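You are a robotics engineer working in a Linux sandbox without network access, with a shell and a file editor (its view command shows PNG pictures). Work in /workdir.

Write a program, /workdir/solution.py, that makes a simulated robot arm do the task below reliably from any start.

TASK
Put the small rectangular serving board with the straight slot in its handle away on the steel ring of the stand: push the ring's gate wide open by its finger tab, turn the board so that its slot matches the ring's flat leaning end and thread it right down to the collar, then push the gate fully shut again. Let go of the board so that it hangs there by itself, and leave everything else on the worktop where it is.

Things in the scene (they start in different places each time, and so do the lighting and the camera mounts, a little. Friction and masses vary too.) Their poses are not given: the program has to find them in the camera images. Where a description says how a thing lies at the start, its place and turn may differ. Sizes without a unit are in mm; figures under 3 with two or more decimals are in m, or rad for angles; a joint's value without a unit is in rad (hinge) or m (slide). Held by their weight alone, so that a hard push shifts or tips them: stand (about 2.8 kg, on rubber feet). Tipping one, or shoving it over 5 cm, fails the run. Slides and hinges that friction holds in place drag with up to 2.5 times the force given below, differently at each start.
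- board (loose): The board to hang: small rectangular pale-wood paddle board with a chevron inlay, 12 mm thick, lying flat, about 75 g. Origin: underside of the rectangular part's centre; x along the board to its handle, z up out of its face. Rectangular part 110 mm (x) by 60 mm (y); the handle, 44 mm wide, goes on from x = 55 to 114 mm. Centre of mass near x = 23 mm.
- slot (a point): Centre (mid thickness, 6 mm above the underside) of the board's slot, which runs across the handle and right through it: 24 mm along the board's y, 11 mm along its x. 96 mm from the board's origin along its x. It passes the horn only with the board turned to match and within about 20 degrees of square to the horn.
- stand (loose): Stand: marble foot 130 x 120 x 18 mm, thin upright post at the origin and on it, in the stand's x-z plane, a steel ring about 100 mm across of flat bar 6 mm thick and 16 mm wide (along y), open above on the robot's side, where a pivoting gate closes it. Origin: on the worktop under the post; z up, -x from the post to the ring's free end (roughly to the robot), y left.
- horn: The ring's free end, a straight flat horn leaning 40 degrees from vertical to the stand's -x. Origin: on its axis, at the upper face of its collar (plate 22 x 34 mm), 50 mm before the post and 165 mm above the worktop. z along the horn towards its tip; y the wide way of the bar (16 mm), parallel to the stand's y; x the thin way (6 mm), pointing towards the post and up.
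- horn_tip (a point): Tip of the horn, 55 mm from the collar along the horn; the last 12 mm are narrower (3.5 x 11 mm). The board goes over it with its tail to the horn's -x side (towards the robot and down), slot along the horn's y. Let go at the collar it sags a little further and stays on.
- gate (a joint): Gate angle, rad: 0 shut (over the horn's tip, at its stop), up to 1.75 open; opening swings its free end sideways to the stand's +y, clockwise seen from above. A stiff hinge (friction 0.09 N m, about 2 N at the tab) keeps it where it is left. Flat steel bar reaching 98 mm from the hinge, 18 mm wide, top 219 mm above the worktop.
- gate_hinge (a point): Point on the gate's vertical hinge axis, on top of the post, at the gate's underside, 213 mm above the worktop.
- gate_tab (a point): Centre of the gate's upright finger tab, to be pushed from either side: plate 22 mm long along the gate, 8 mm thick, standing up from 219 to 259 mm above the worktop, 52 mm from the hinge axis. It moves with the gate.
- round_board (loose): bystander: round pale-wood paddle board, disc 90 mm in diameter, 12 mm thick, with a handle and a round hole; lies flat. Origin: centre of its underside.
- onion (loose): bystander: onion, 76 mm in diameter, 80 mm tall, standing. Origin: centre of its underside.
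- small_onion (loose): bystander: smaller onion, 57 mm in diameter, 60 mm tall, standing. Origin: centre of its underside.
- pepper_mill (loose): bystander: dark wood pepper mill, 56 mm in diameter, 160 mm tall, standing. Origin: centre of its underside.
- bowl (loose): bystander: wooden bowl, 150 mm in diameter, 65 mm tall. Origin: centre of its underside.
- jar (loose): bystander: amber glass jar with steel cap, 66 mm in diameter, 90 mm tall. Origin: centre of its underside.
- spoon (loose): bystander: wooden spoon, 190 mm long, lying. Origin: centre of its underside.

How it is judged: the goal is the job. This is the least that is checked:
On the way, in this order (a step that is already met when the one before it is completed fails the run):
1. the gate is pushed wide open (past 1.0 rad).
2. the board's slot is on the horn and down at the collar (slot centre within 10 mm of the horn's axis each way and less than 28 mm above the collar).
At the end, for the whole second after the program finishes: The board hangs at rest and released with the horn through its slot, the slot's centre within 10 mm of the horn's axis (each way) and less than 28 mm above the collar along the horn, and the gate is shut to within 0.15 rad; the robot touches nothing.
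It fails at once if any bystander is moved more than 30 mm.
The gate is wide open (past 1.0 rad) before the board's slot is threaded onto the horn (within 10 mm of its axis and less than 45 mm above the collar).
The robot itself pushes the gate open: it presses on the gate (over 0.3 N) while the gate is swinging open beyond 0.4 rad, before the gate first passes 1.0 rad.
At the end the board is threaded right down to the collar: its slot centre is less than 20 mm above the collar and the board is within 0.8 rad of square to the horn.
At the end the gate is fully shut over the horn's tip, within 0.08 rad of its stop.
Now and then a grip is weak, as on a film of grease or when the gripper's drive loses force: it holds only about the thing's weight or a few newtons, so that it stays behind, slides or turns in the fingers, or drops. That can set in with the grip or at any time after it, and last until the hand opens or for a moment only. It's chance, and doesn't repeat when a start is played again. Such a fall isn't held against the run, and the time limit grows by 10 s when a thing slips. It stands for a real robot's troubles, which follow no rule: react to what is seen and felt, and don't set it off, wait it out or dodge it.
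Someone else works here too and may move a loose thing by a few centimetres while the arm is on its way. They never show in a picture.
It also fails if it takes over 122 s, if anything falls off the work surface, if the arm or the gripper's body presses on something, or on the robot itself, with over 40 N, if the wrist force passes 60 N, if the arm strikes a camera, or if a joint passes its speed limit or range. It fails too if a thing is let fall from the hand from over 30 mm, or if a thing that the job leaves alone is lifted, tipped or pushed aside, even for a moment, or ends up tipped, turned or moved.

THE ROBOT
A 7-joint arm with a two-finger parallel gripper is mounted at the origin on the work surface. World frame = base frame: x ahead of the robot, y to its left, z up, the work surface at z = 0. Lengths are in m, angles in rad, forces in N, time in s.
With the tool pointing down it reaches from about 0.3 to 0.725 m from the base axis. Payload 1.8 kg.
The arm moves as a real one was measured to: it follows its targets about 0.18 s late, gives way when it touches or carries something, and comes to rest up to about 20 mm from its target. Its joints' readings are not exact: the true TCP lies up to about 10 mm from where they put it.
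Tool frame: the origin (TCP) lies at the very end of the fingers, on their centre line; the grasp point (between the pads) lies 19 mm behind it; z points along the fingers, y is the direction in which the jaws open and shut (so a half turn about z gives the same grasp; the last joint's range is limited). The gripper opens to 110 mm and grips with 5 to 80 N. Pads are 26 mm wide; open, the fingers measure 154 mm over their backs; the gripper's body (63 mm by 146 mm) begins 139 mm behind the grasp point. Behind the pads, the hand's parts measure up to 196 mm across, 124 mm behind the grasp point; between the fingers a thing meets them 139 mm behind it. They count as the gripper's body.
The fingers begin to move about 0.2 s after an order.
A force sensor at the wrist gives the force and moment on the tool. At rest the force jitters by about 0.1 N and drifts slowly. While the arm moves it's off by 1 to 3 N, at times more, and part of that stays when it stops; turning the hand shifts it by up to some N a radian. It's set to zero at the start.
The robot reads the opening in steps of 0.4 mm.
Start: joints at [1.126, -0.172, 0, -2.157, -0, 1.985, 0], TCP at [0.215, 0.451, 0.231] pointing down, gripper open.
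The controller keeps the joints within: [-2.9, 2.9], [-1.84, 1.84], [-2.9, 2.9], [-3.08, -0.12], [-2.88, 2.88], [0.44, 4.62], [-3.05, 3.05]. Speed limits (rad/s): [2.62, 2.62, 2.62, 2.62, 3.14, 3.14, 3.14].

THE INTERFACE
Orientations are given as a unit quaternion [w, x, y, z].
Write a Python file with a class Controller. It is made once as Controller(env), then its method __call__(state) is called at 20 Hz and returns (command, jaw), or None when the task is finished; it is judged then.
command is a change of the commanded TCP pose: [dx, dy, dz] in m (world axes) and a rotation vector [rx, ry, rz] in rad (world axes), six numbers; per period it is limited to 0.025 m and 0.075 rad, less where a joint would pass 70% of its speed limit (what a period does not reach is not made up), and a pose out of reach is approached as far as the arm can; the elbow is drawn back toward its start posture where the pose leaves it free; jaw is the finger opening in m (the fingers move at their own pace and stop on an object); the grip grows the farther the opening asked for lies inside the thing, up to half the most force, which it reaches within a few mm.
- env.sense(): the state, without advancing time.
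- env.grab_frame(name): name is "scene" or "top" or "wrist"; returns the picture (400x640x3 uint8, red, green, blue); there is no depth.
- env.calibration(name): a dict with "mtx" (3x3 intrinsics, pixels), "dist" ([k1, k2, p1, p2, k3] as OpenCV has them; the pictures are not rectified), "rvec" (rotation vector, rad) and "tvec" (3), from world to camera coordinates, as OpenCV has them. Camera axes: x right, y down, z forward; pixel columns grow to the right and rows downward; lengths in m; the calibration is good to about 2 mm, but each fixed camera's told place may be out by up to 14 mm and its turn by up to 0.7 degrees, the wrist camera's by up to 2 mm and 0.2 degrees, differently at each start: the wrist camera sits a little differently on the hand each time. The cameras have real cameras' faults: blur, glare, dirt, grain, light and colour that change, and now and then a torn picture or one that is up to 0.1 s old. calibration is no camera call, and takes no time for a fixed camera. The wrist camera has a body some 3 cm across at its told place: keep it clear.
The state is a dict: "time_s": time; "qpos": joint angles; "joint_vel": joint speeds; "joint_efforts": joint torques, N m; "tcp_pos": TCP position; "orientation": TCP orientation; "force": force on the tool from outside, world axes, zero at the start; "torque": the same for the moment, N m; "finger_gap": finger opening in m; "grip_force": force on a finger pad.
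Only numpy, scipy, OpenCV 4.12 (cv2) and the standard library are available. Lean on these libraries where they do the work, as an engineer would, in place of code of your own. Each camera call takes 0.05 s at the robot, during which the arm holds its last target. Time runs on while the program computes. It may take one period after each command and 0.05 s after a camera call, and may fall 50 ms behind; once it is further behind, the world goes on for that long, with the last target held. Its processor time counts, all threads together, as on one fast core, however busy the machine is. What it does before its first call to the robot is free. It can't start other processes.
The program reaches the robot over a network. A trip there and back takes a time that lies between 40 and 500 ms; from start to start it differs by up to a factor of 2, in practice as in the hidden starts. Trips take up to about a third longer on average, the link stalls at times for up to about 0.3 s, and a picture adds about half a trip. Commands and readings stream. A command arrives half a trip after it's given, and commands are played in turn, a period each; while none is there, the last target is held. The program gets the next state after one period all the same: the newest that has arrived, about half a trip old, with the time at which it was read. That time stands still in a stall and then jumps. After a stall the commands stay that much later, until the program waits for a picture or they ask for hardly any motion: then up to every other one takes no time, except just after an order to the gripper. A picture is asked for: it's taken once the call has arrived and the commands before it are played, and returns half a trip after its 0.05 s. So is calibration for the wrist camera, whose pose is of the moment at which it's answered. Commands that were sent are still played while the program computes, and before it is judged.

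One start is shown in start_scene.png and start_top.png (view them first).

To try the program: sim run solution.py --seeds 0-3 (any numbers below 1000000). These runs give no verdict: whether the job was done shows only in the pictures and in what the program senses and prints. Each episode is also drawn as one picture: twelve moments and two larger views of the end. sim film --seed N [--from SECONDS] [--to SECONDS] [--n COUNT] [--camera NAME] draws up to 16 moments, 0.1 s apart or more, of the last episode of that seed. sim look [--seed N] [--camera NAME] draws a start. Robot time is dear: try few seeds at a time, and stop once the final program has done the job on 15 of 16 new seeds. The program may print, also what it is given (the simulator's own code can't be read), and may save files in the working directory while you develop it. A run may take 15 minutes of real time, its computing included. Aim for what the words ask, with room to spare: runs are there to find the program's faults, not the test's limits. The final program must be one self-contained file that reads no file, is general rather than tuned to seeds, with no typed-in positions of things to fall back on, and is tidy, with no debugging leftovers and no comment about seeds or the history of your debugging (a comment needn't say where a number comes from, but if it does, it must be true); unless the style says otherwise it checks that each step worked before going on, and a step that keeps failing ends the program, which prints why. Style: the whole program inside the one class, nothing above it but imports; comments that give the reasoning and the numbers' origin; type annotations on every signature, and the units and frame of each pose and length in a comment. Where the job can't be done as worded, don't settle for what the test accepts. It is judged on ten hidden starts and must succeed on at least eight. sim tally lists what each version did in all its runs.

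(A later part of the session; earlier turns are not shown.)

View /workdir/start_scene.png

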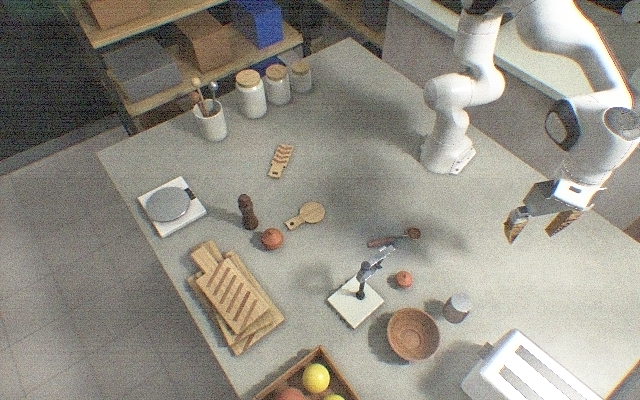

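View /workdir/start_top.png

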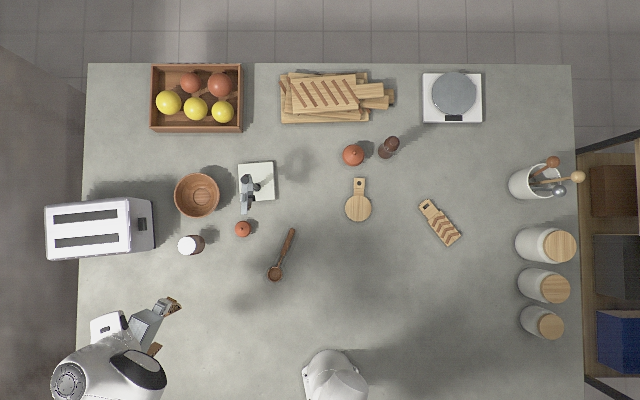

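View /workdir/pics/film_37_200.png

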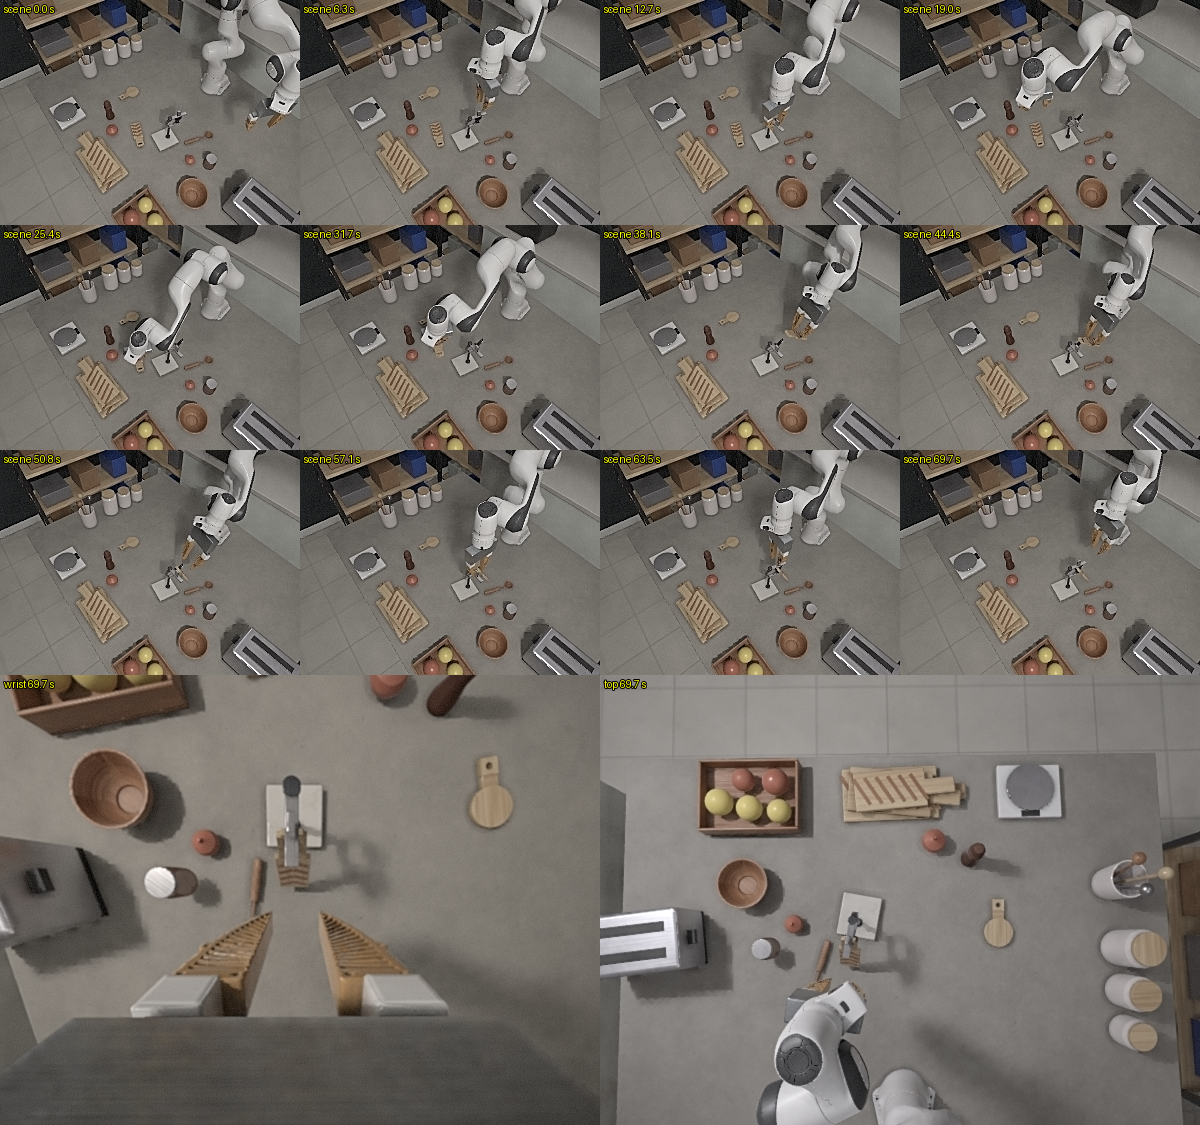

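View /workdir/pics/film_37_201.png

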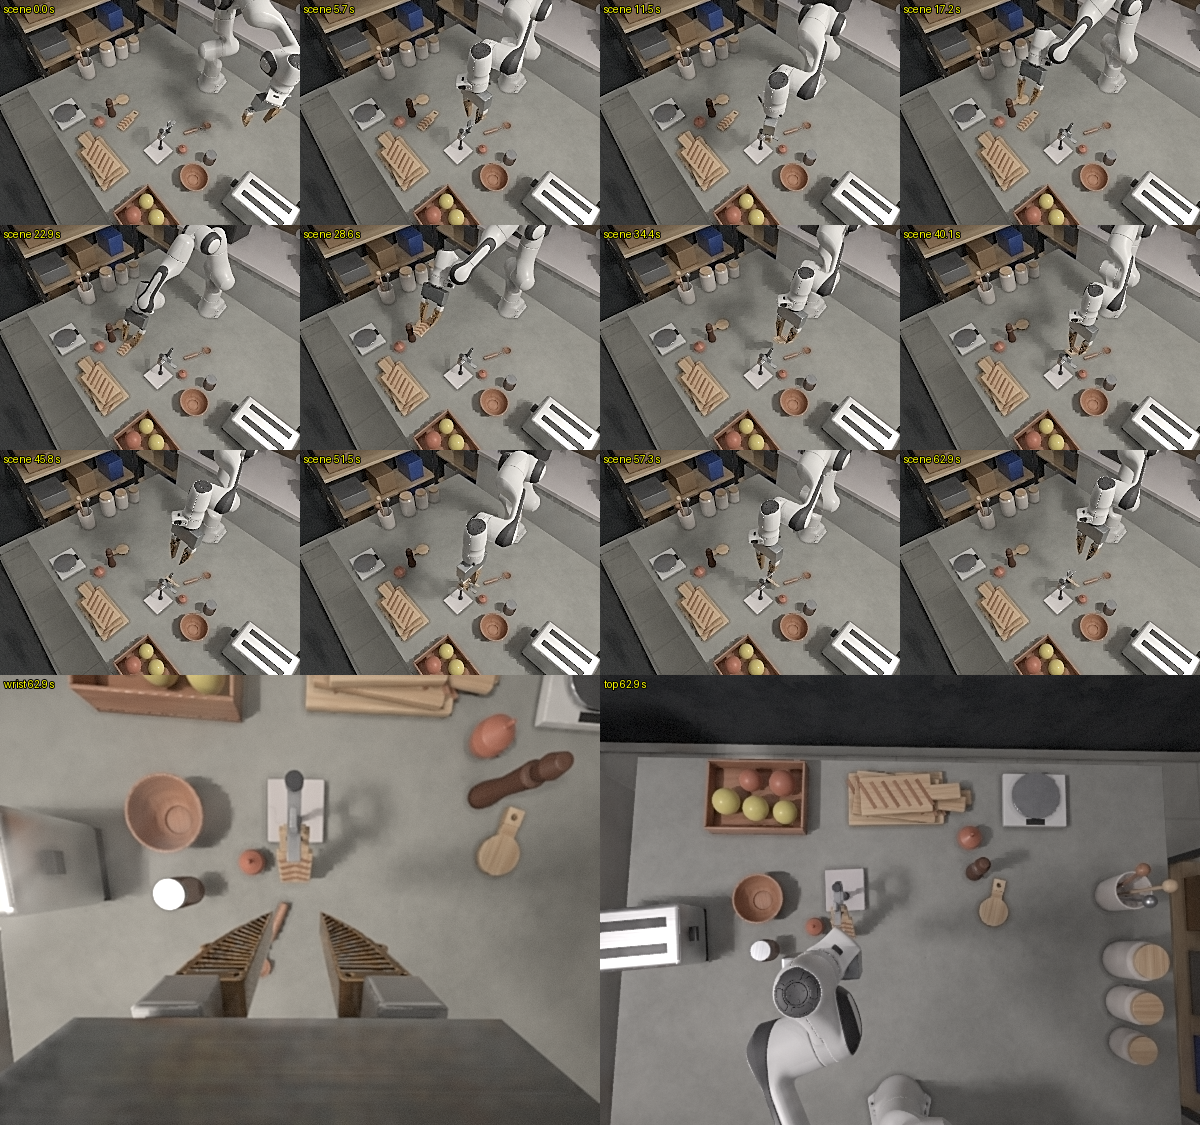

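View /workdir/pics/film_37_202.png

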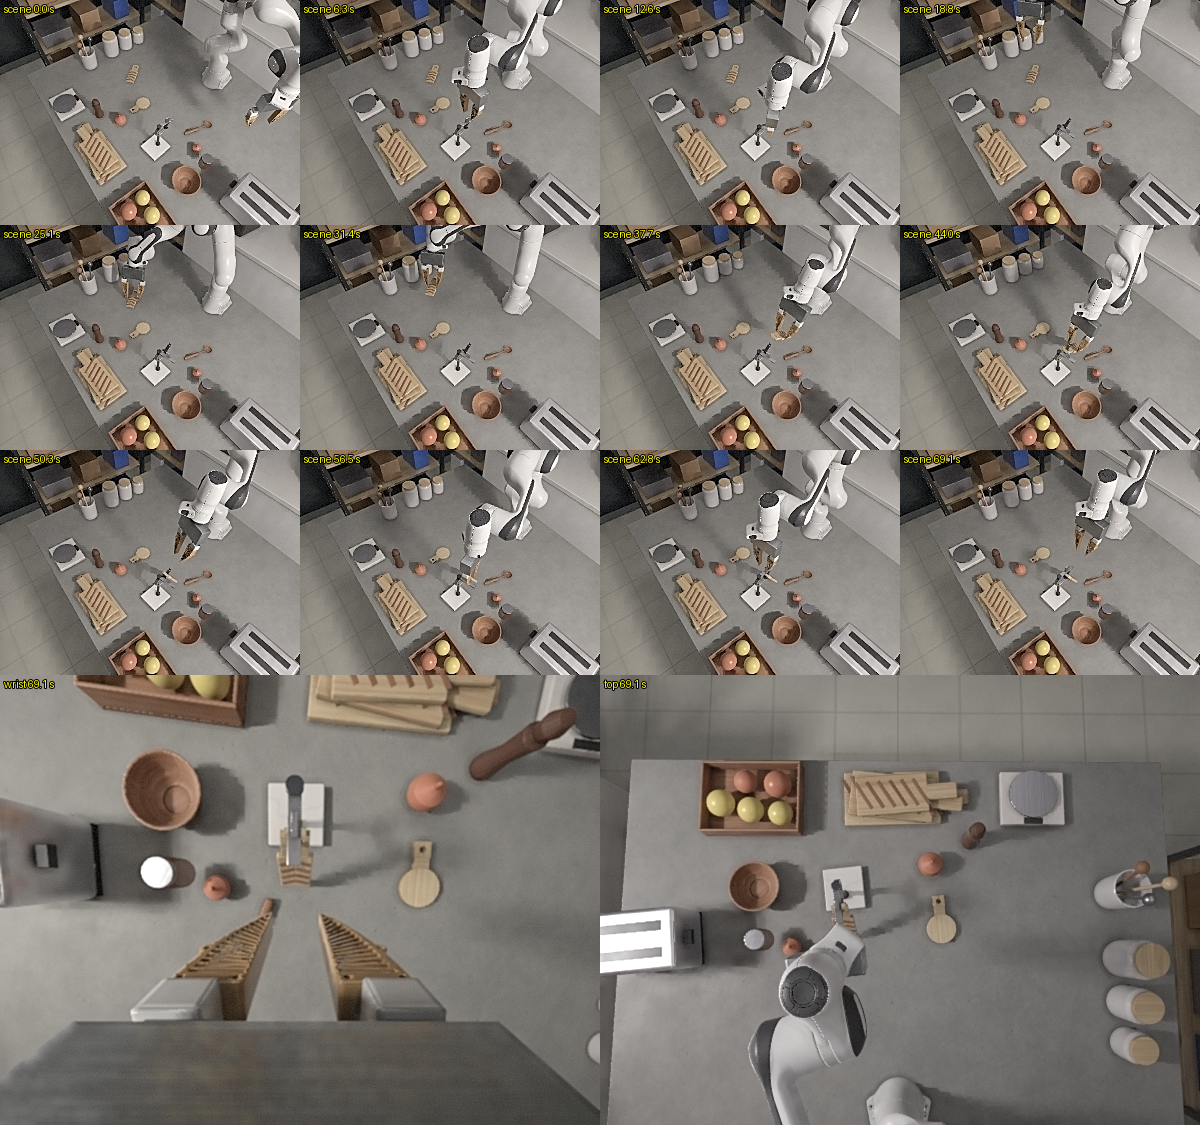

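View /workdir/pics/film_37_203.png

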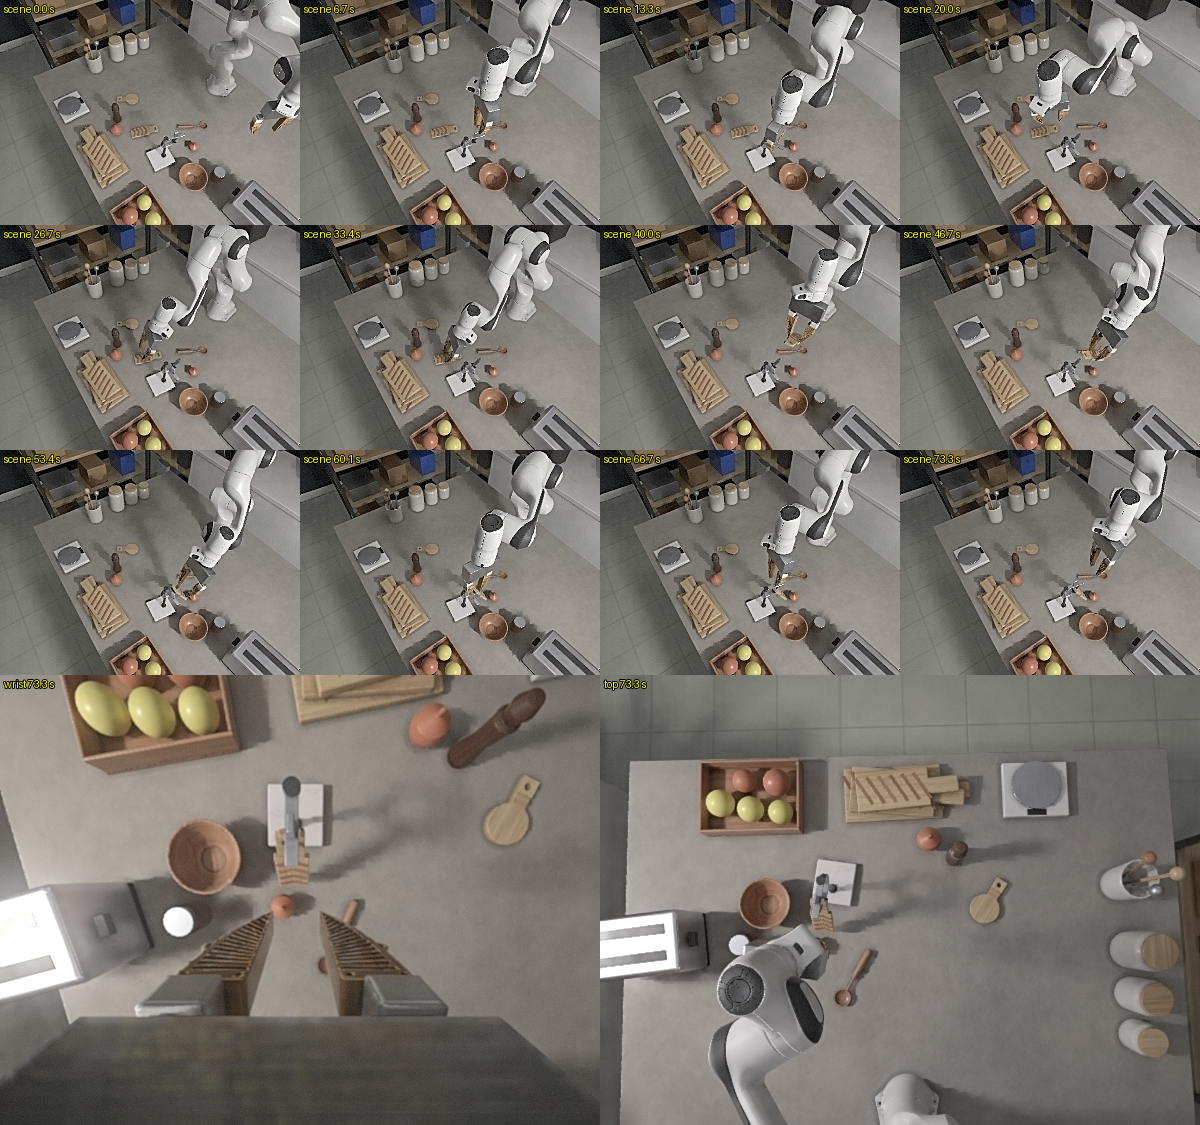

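```bash
cd /workdir && sim run solution.py --seeds 204-207
```

```text
seed 204: ran (64.83 s, 2.42 s of it while the program computed)
  peaks (forces smoothed over 0.04 s; joint_speed as a share of its limit): {'wrist_N': 5.73, 'joint_speed': 0.54}
  printed:
    Done: the board hangs at the collar and the gate is shut.
seed 205: ran (65.93 s, 2.06 s of it while the program computed)
  peaks (forces smoothed over 0.04 s; joint_speed as a share of its limit): {'wrist_N': 5.68, 'joint_speed': 0.52}; upsets: ['board was moved 21 mm at 18.8 s']
  printed:
    Done: the board hangs at the collar and the gate is shut.
seed 206: ran (74.61 s, 3.09 s of it while the program computed)
  peaks (forces smoothed over 0.04 s; joint_speed as a share of its limit): {'wrist_N': 8.13, 'joint_speed': 0.45}; upsets: ['board was moved 22 mm at 22.8 s']
  printed:
    Done: the board hangs at the collar and the gate is shut.
seed 207: ran (68.21 s, 3.06 s of it while the program computed)
  peaks (forces smoothed over 0.04 s; joint_speed as a share of its limit): {'wrist_N': 5.83, 'joint_speed': 0.44}; upsets: ['board was moved 16 mm at 20.5 s']
  printed:
    Done: the board hangs at the collar and the gate is shut.
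seed 204 drawn, picture: /workdir/pics/film_41_204.png
seed 205 drawn, picture: /workdir/pics/film_41_205.png
seed 206 drawn, picture: /workdir/pics/film_41_206.png
seed 207 drawn, picture: /workdir/pics/film_41_207.png
4 run
```

View /workdir/pics/film_41_204.png

View /workdir/pics/film_41_205.png

View /workdir/pics/film_41_206.png

View /workdir/pics/film_41_207.png

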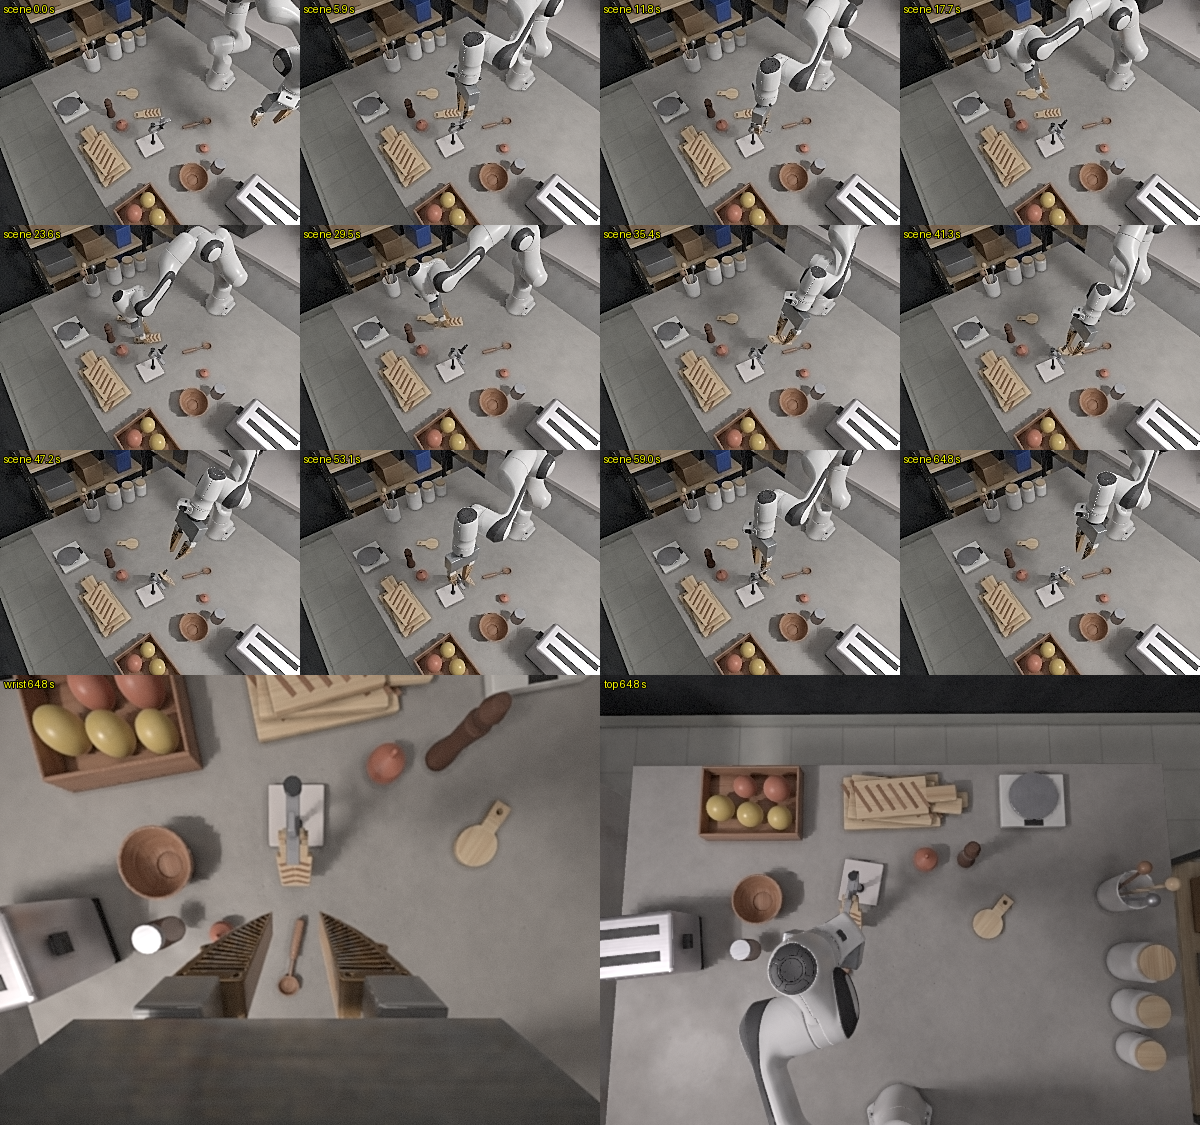

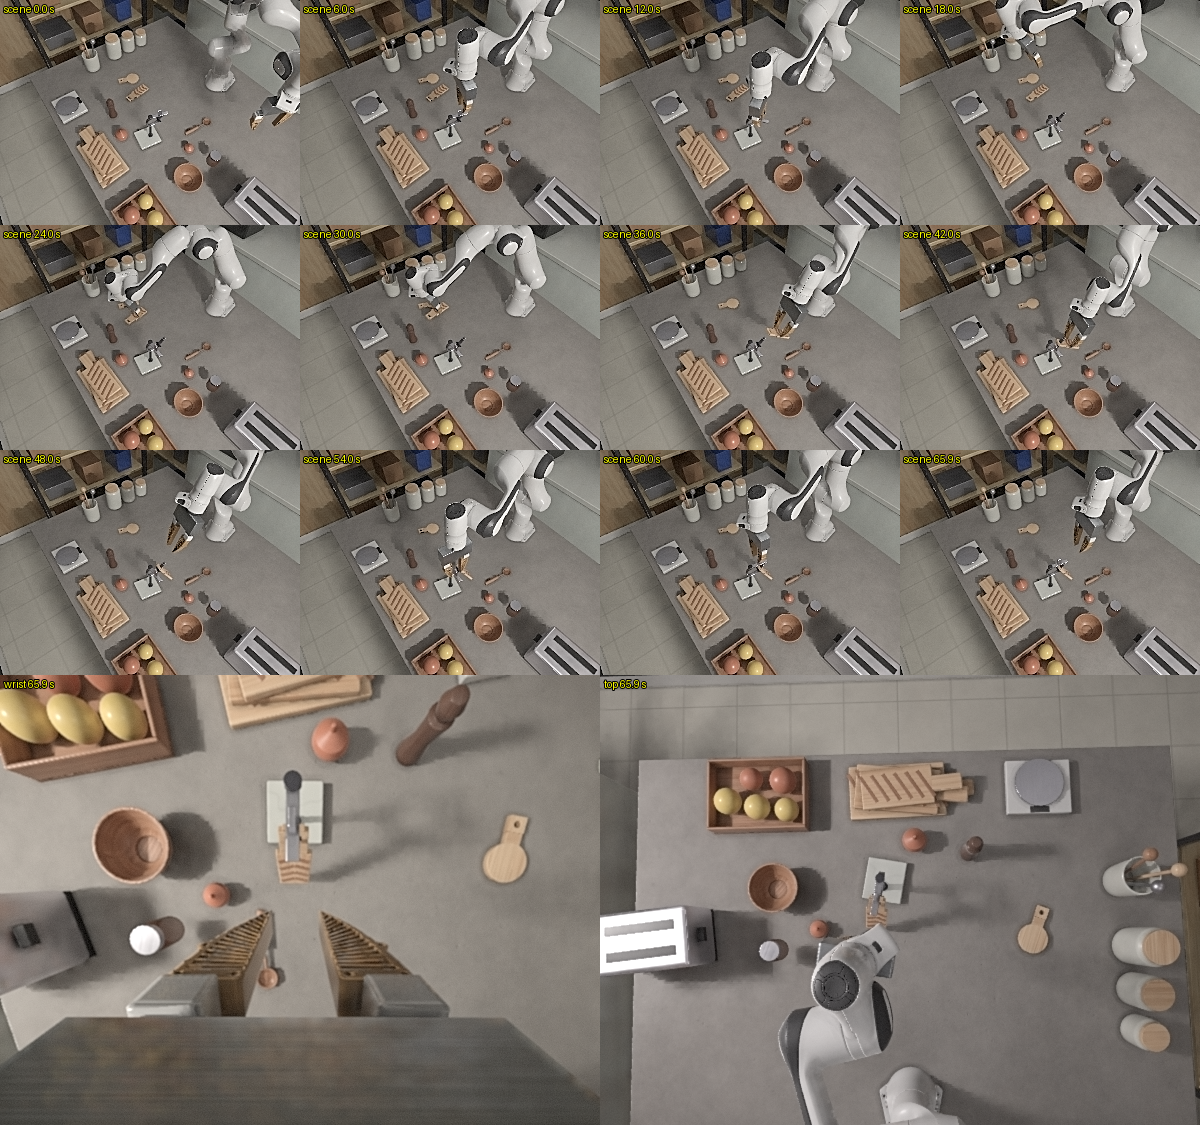

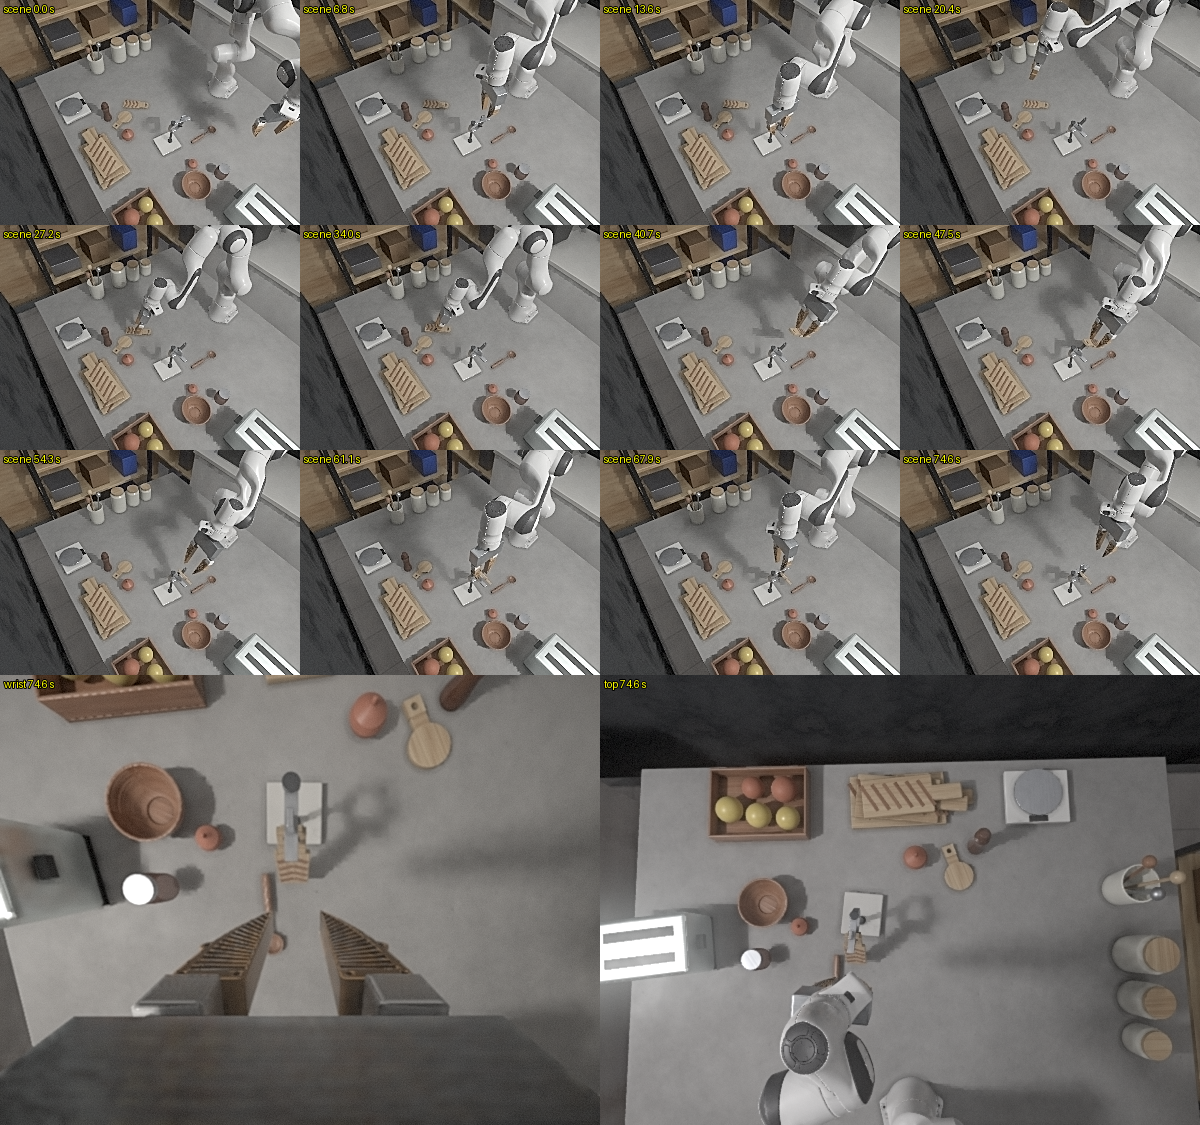

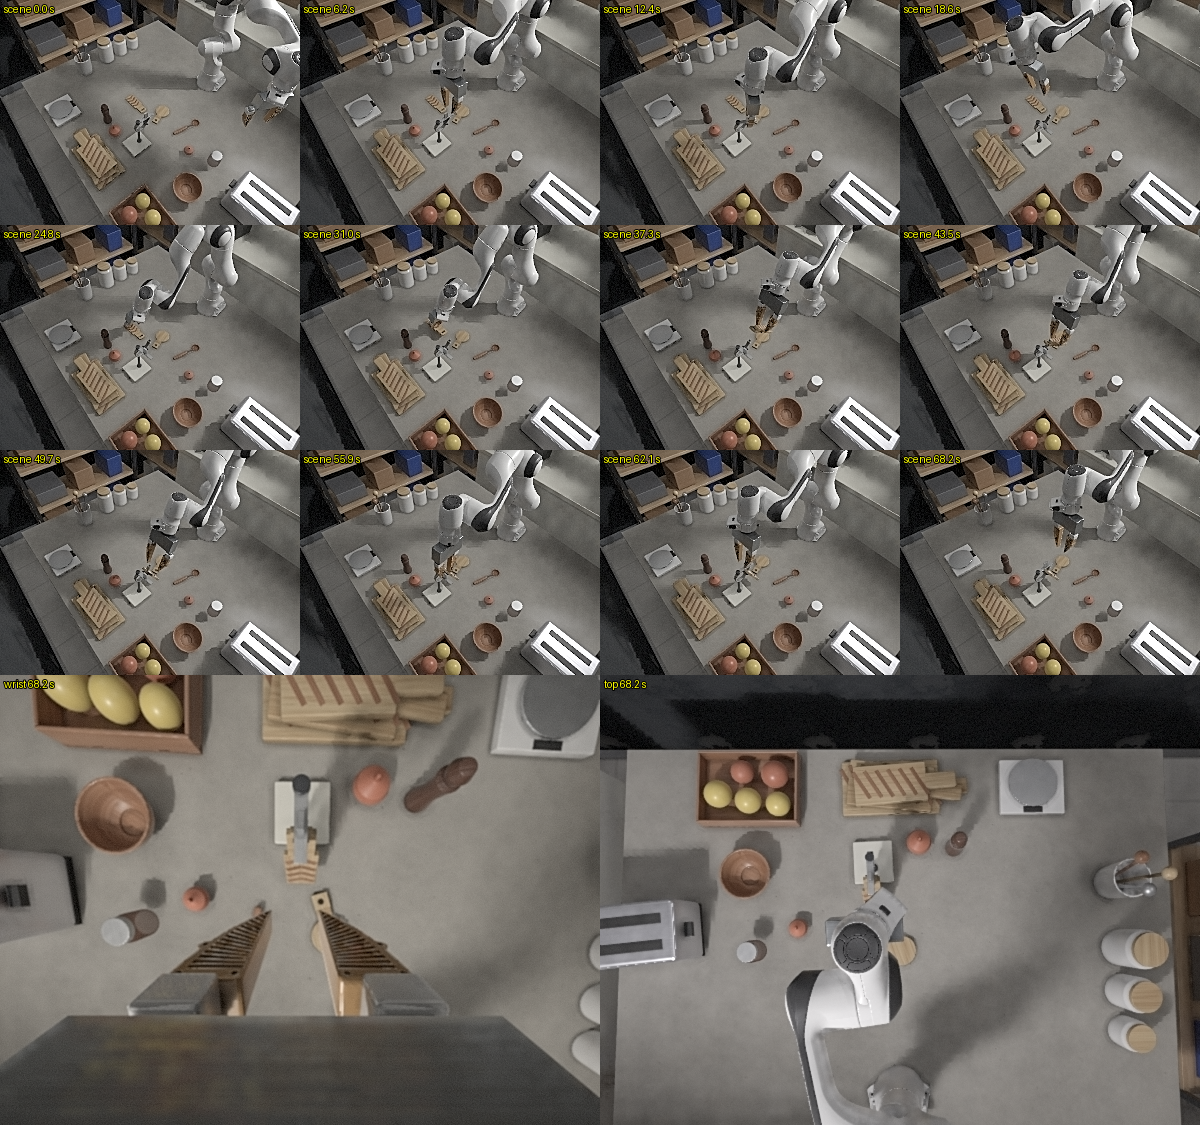

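```bash
cd /workdir && sim run solution.py --seeds 208-211
```

```text
seed 208: ran (65.0 s, 2.53 s of it while the program computed)
  peaks (forces smoothed over 0.04 s; joint_speed as a share of its limit): {'wrist_N': 5.95, 'joint_speed': 0.36}
  printed:
    Done: the board hangs at the collar and the gate is shut.
seed 209: ran (69.83 s, 2.33 s of it while the program computed)
  peaks (forces smoothed over 0.04 s; joint_speed as a share of its limit): {'wrist_N': 5.85, 'joint_speed': 0.5}
  printed:
    Done: the board hangs at the collar and the gate is shut.
seed 210: ran (62.45 s, 2.39 s of it while the program computed)
  peaks (forces smoothed over 0.04 s; joint_speed as a share of its limit): {'wrist_N': 5.04, 'joint_speed': 0.41}; upsets: ['board was moved 23 mm at 17.4 s']
  printed:
    Done: the board hangs at the collar and the gate is shut.
seed 211: ran (83.81 s, 3.06 s of it while the program computed)
  peaks (forces smoothed over 0.04 s; joint_speed as a share of its limit): {'wrist_N': 7.82, 'joint_speed': 0.55}; upsets: ['board was moved 22 mm at 18.5 s']
  printed:
    The grip is weak at 27 s.
    Done: the board hangs at the collar and the gate is shut.
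seed 208 drawn, picture: /workdir/pics/film_45_208.png
seed 209 drawn, picture: /workdir/pics/film_45_209.png
seed 210 drawn, picture: /workdir/pics/film_45_210.png
seed 211 drawn, picture: /workdir/pics/film_45_211.png
4 run
```

View /workdir/pics/film_45_208.png

View /workdir/pics/film_45_209.png

View /workdir/pics/film_45_210.png

View /workdir/pics/film_45_211.png

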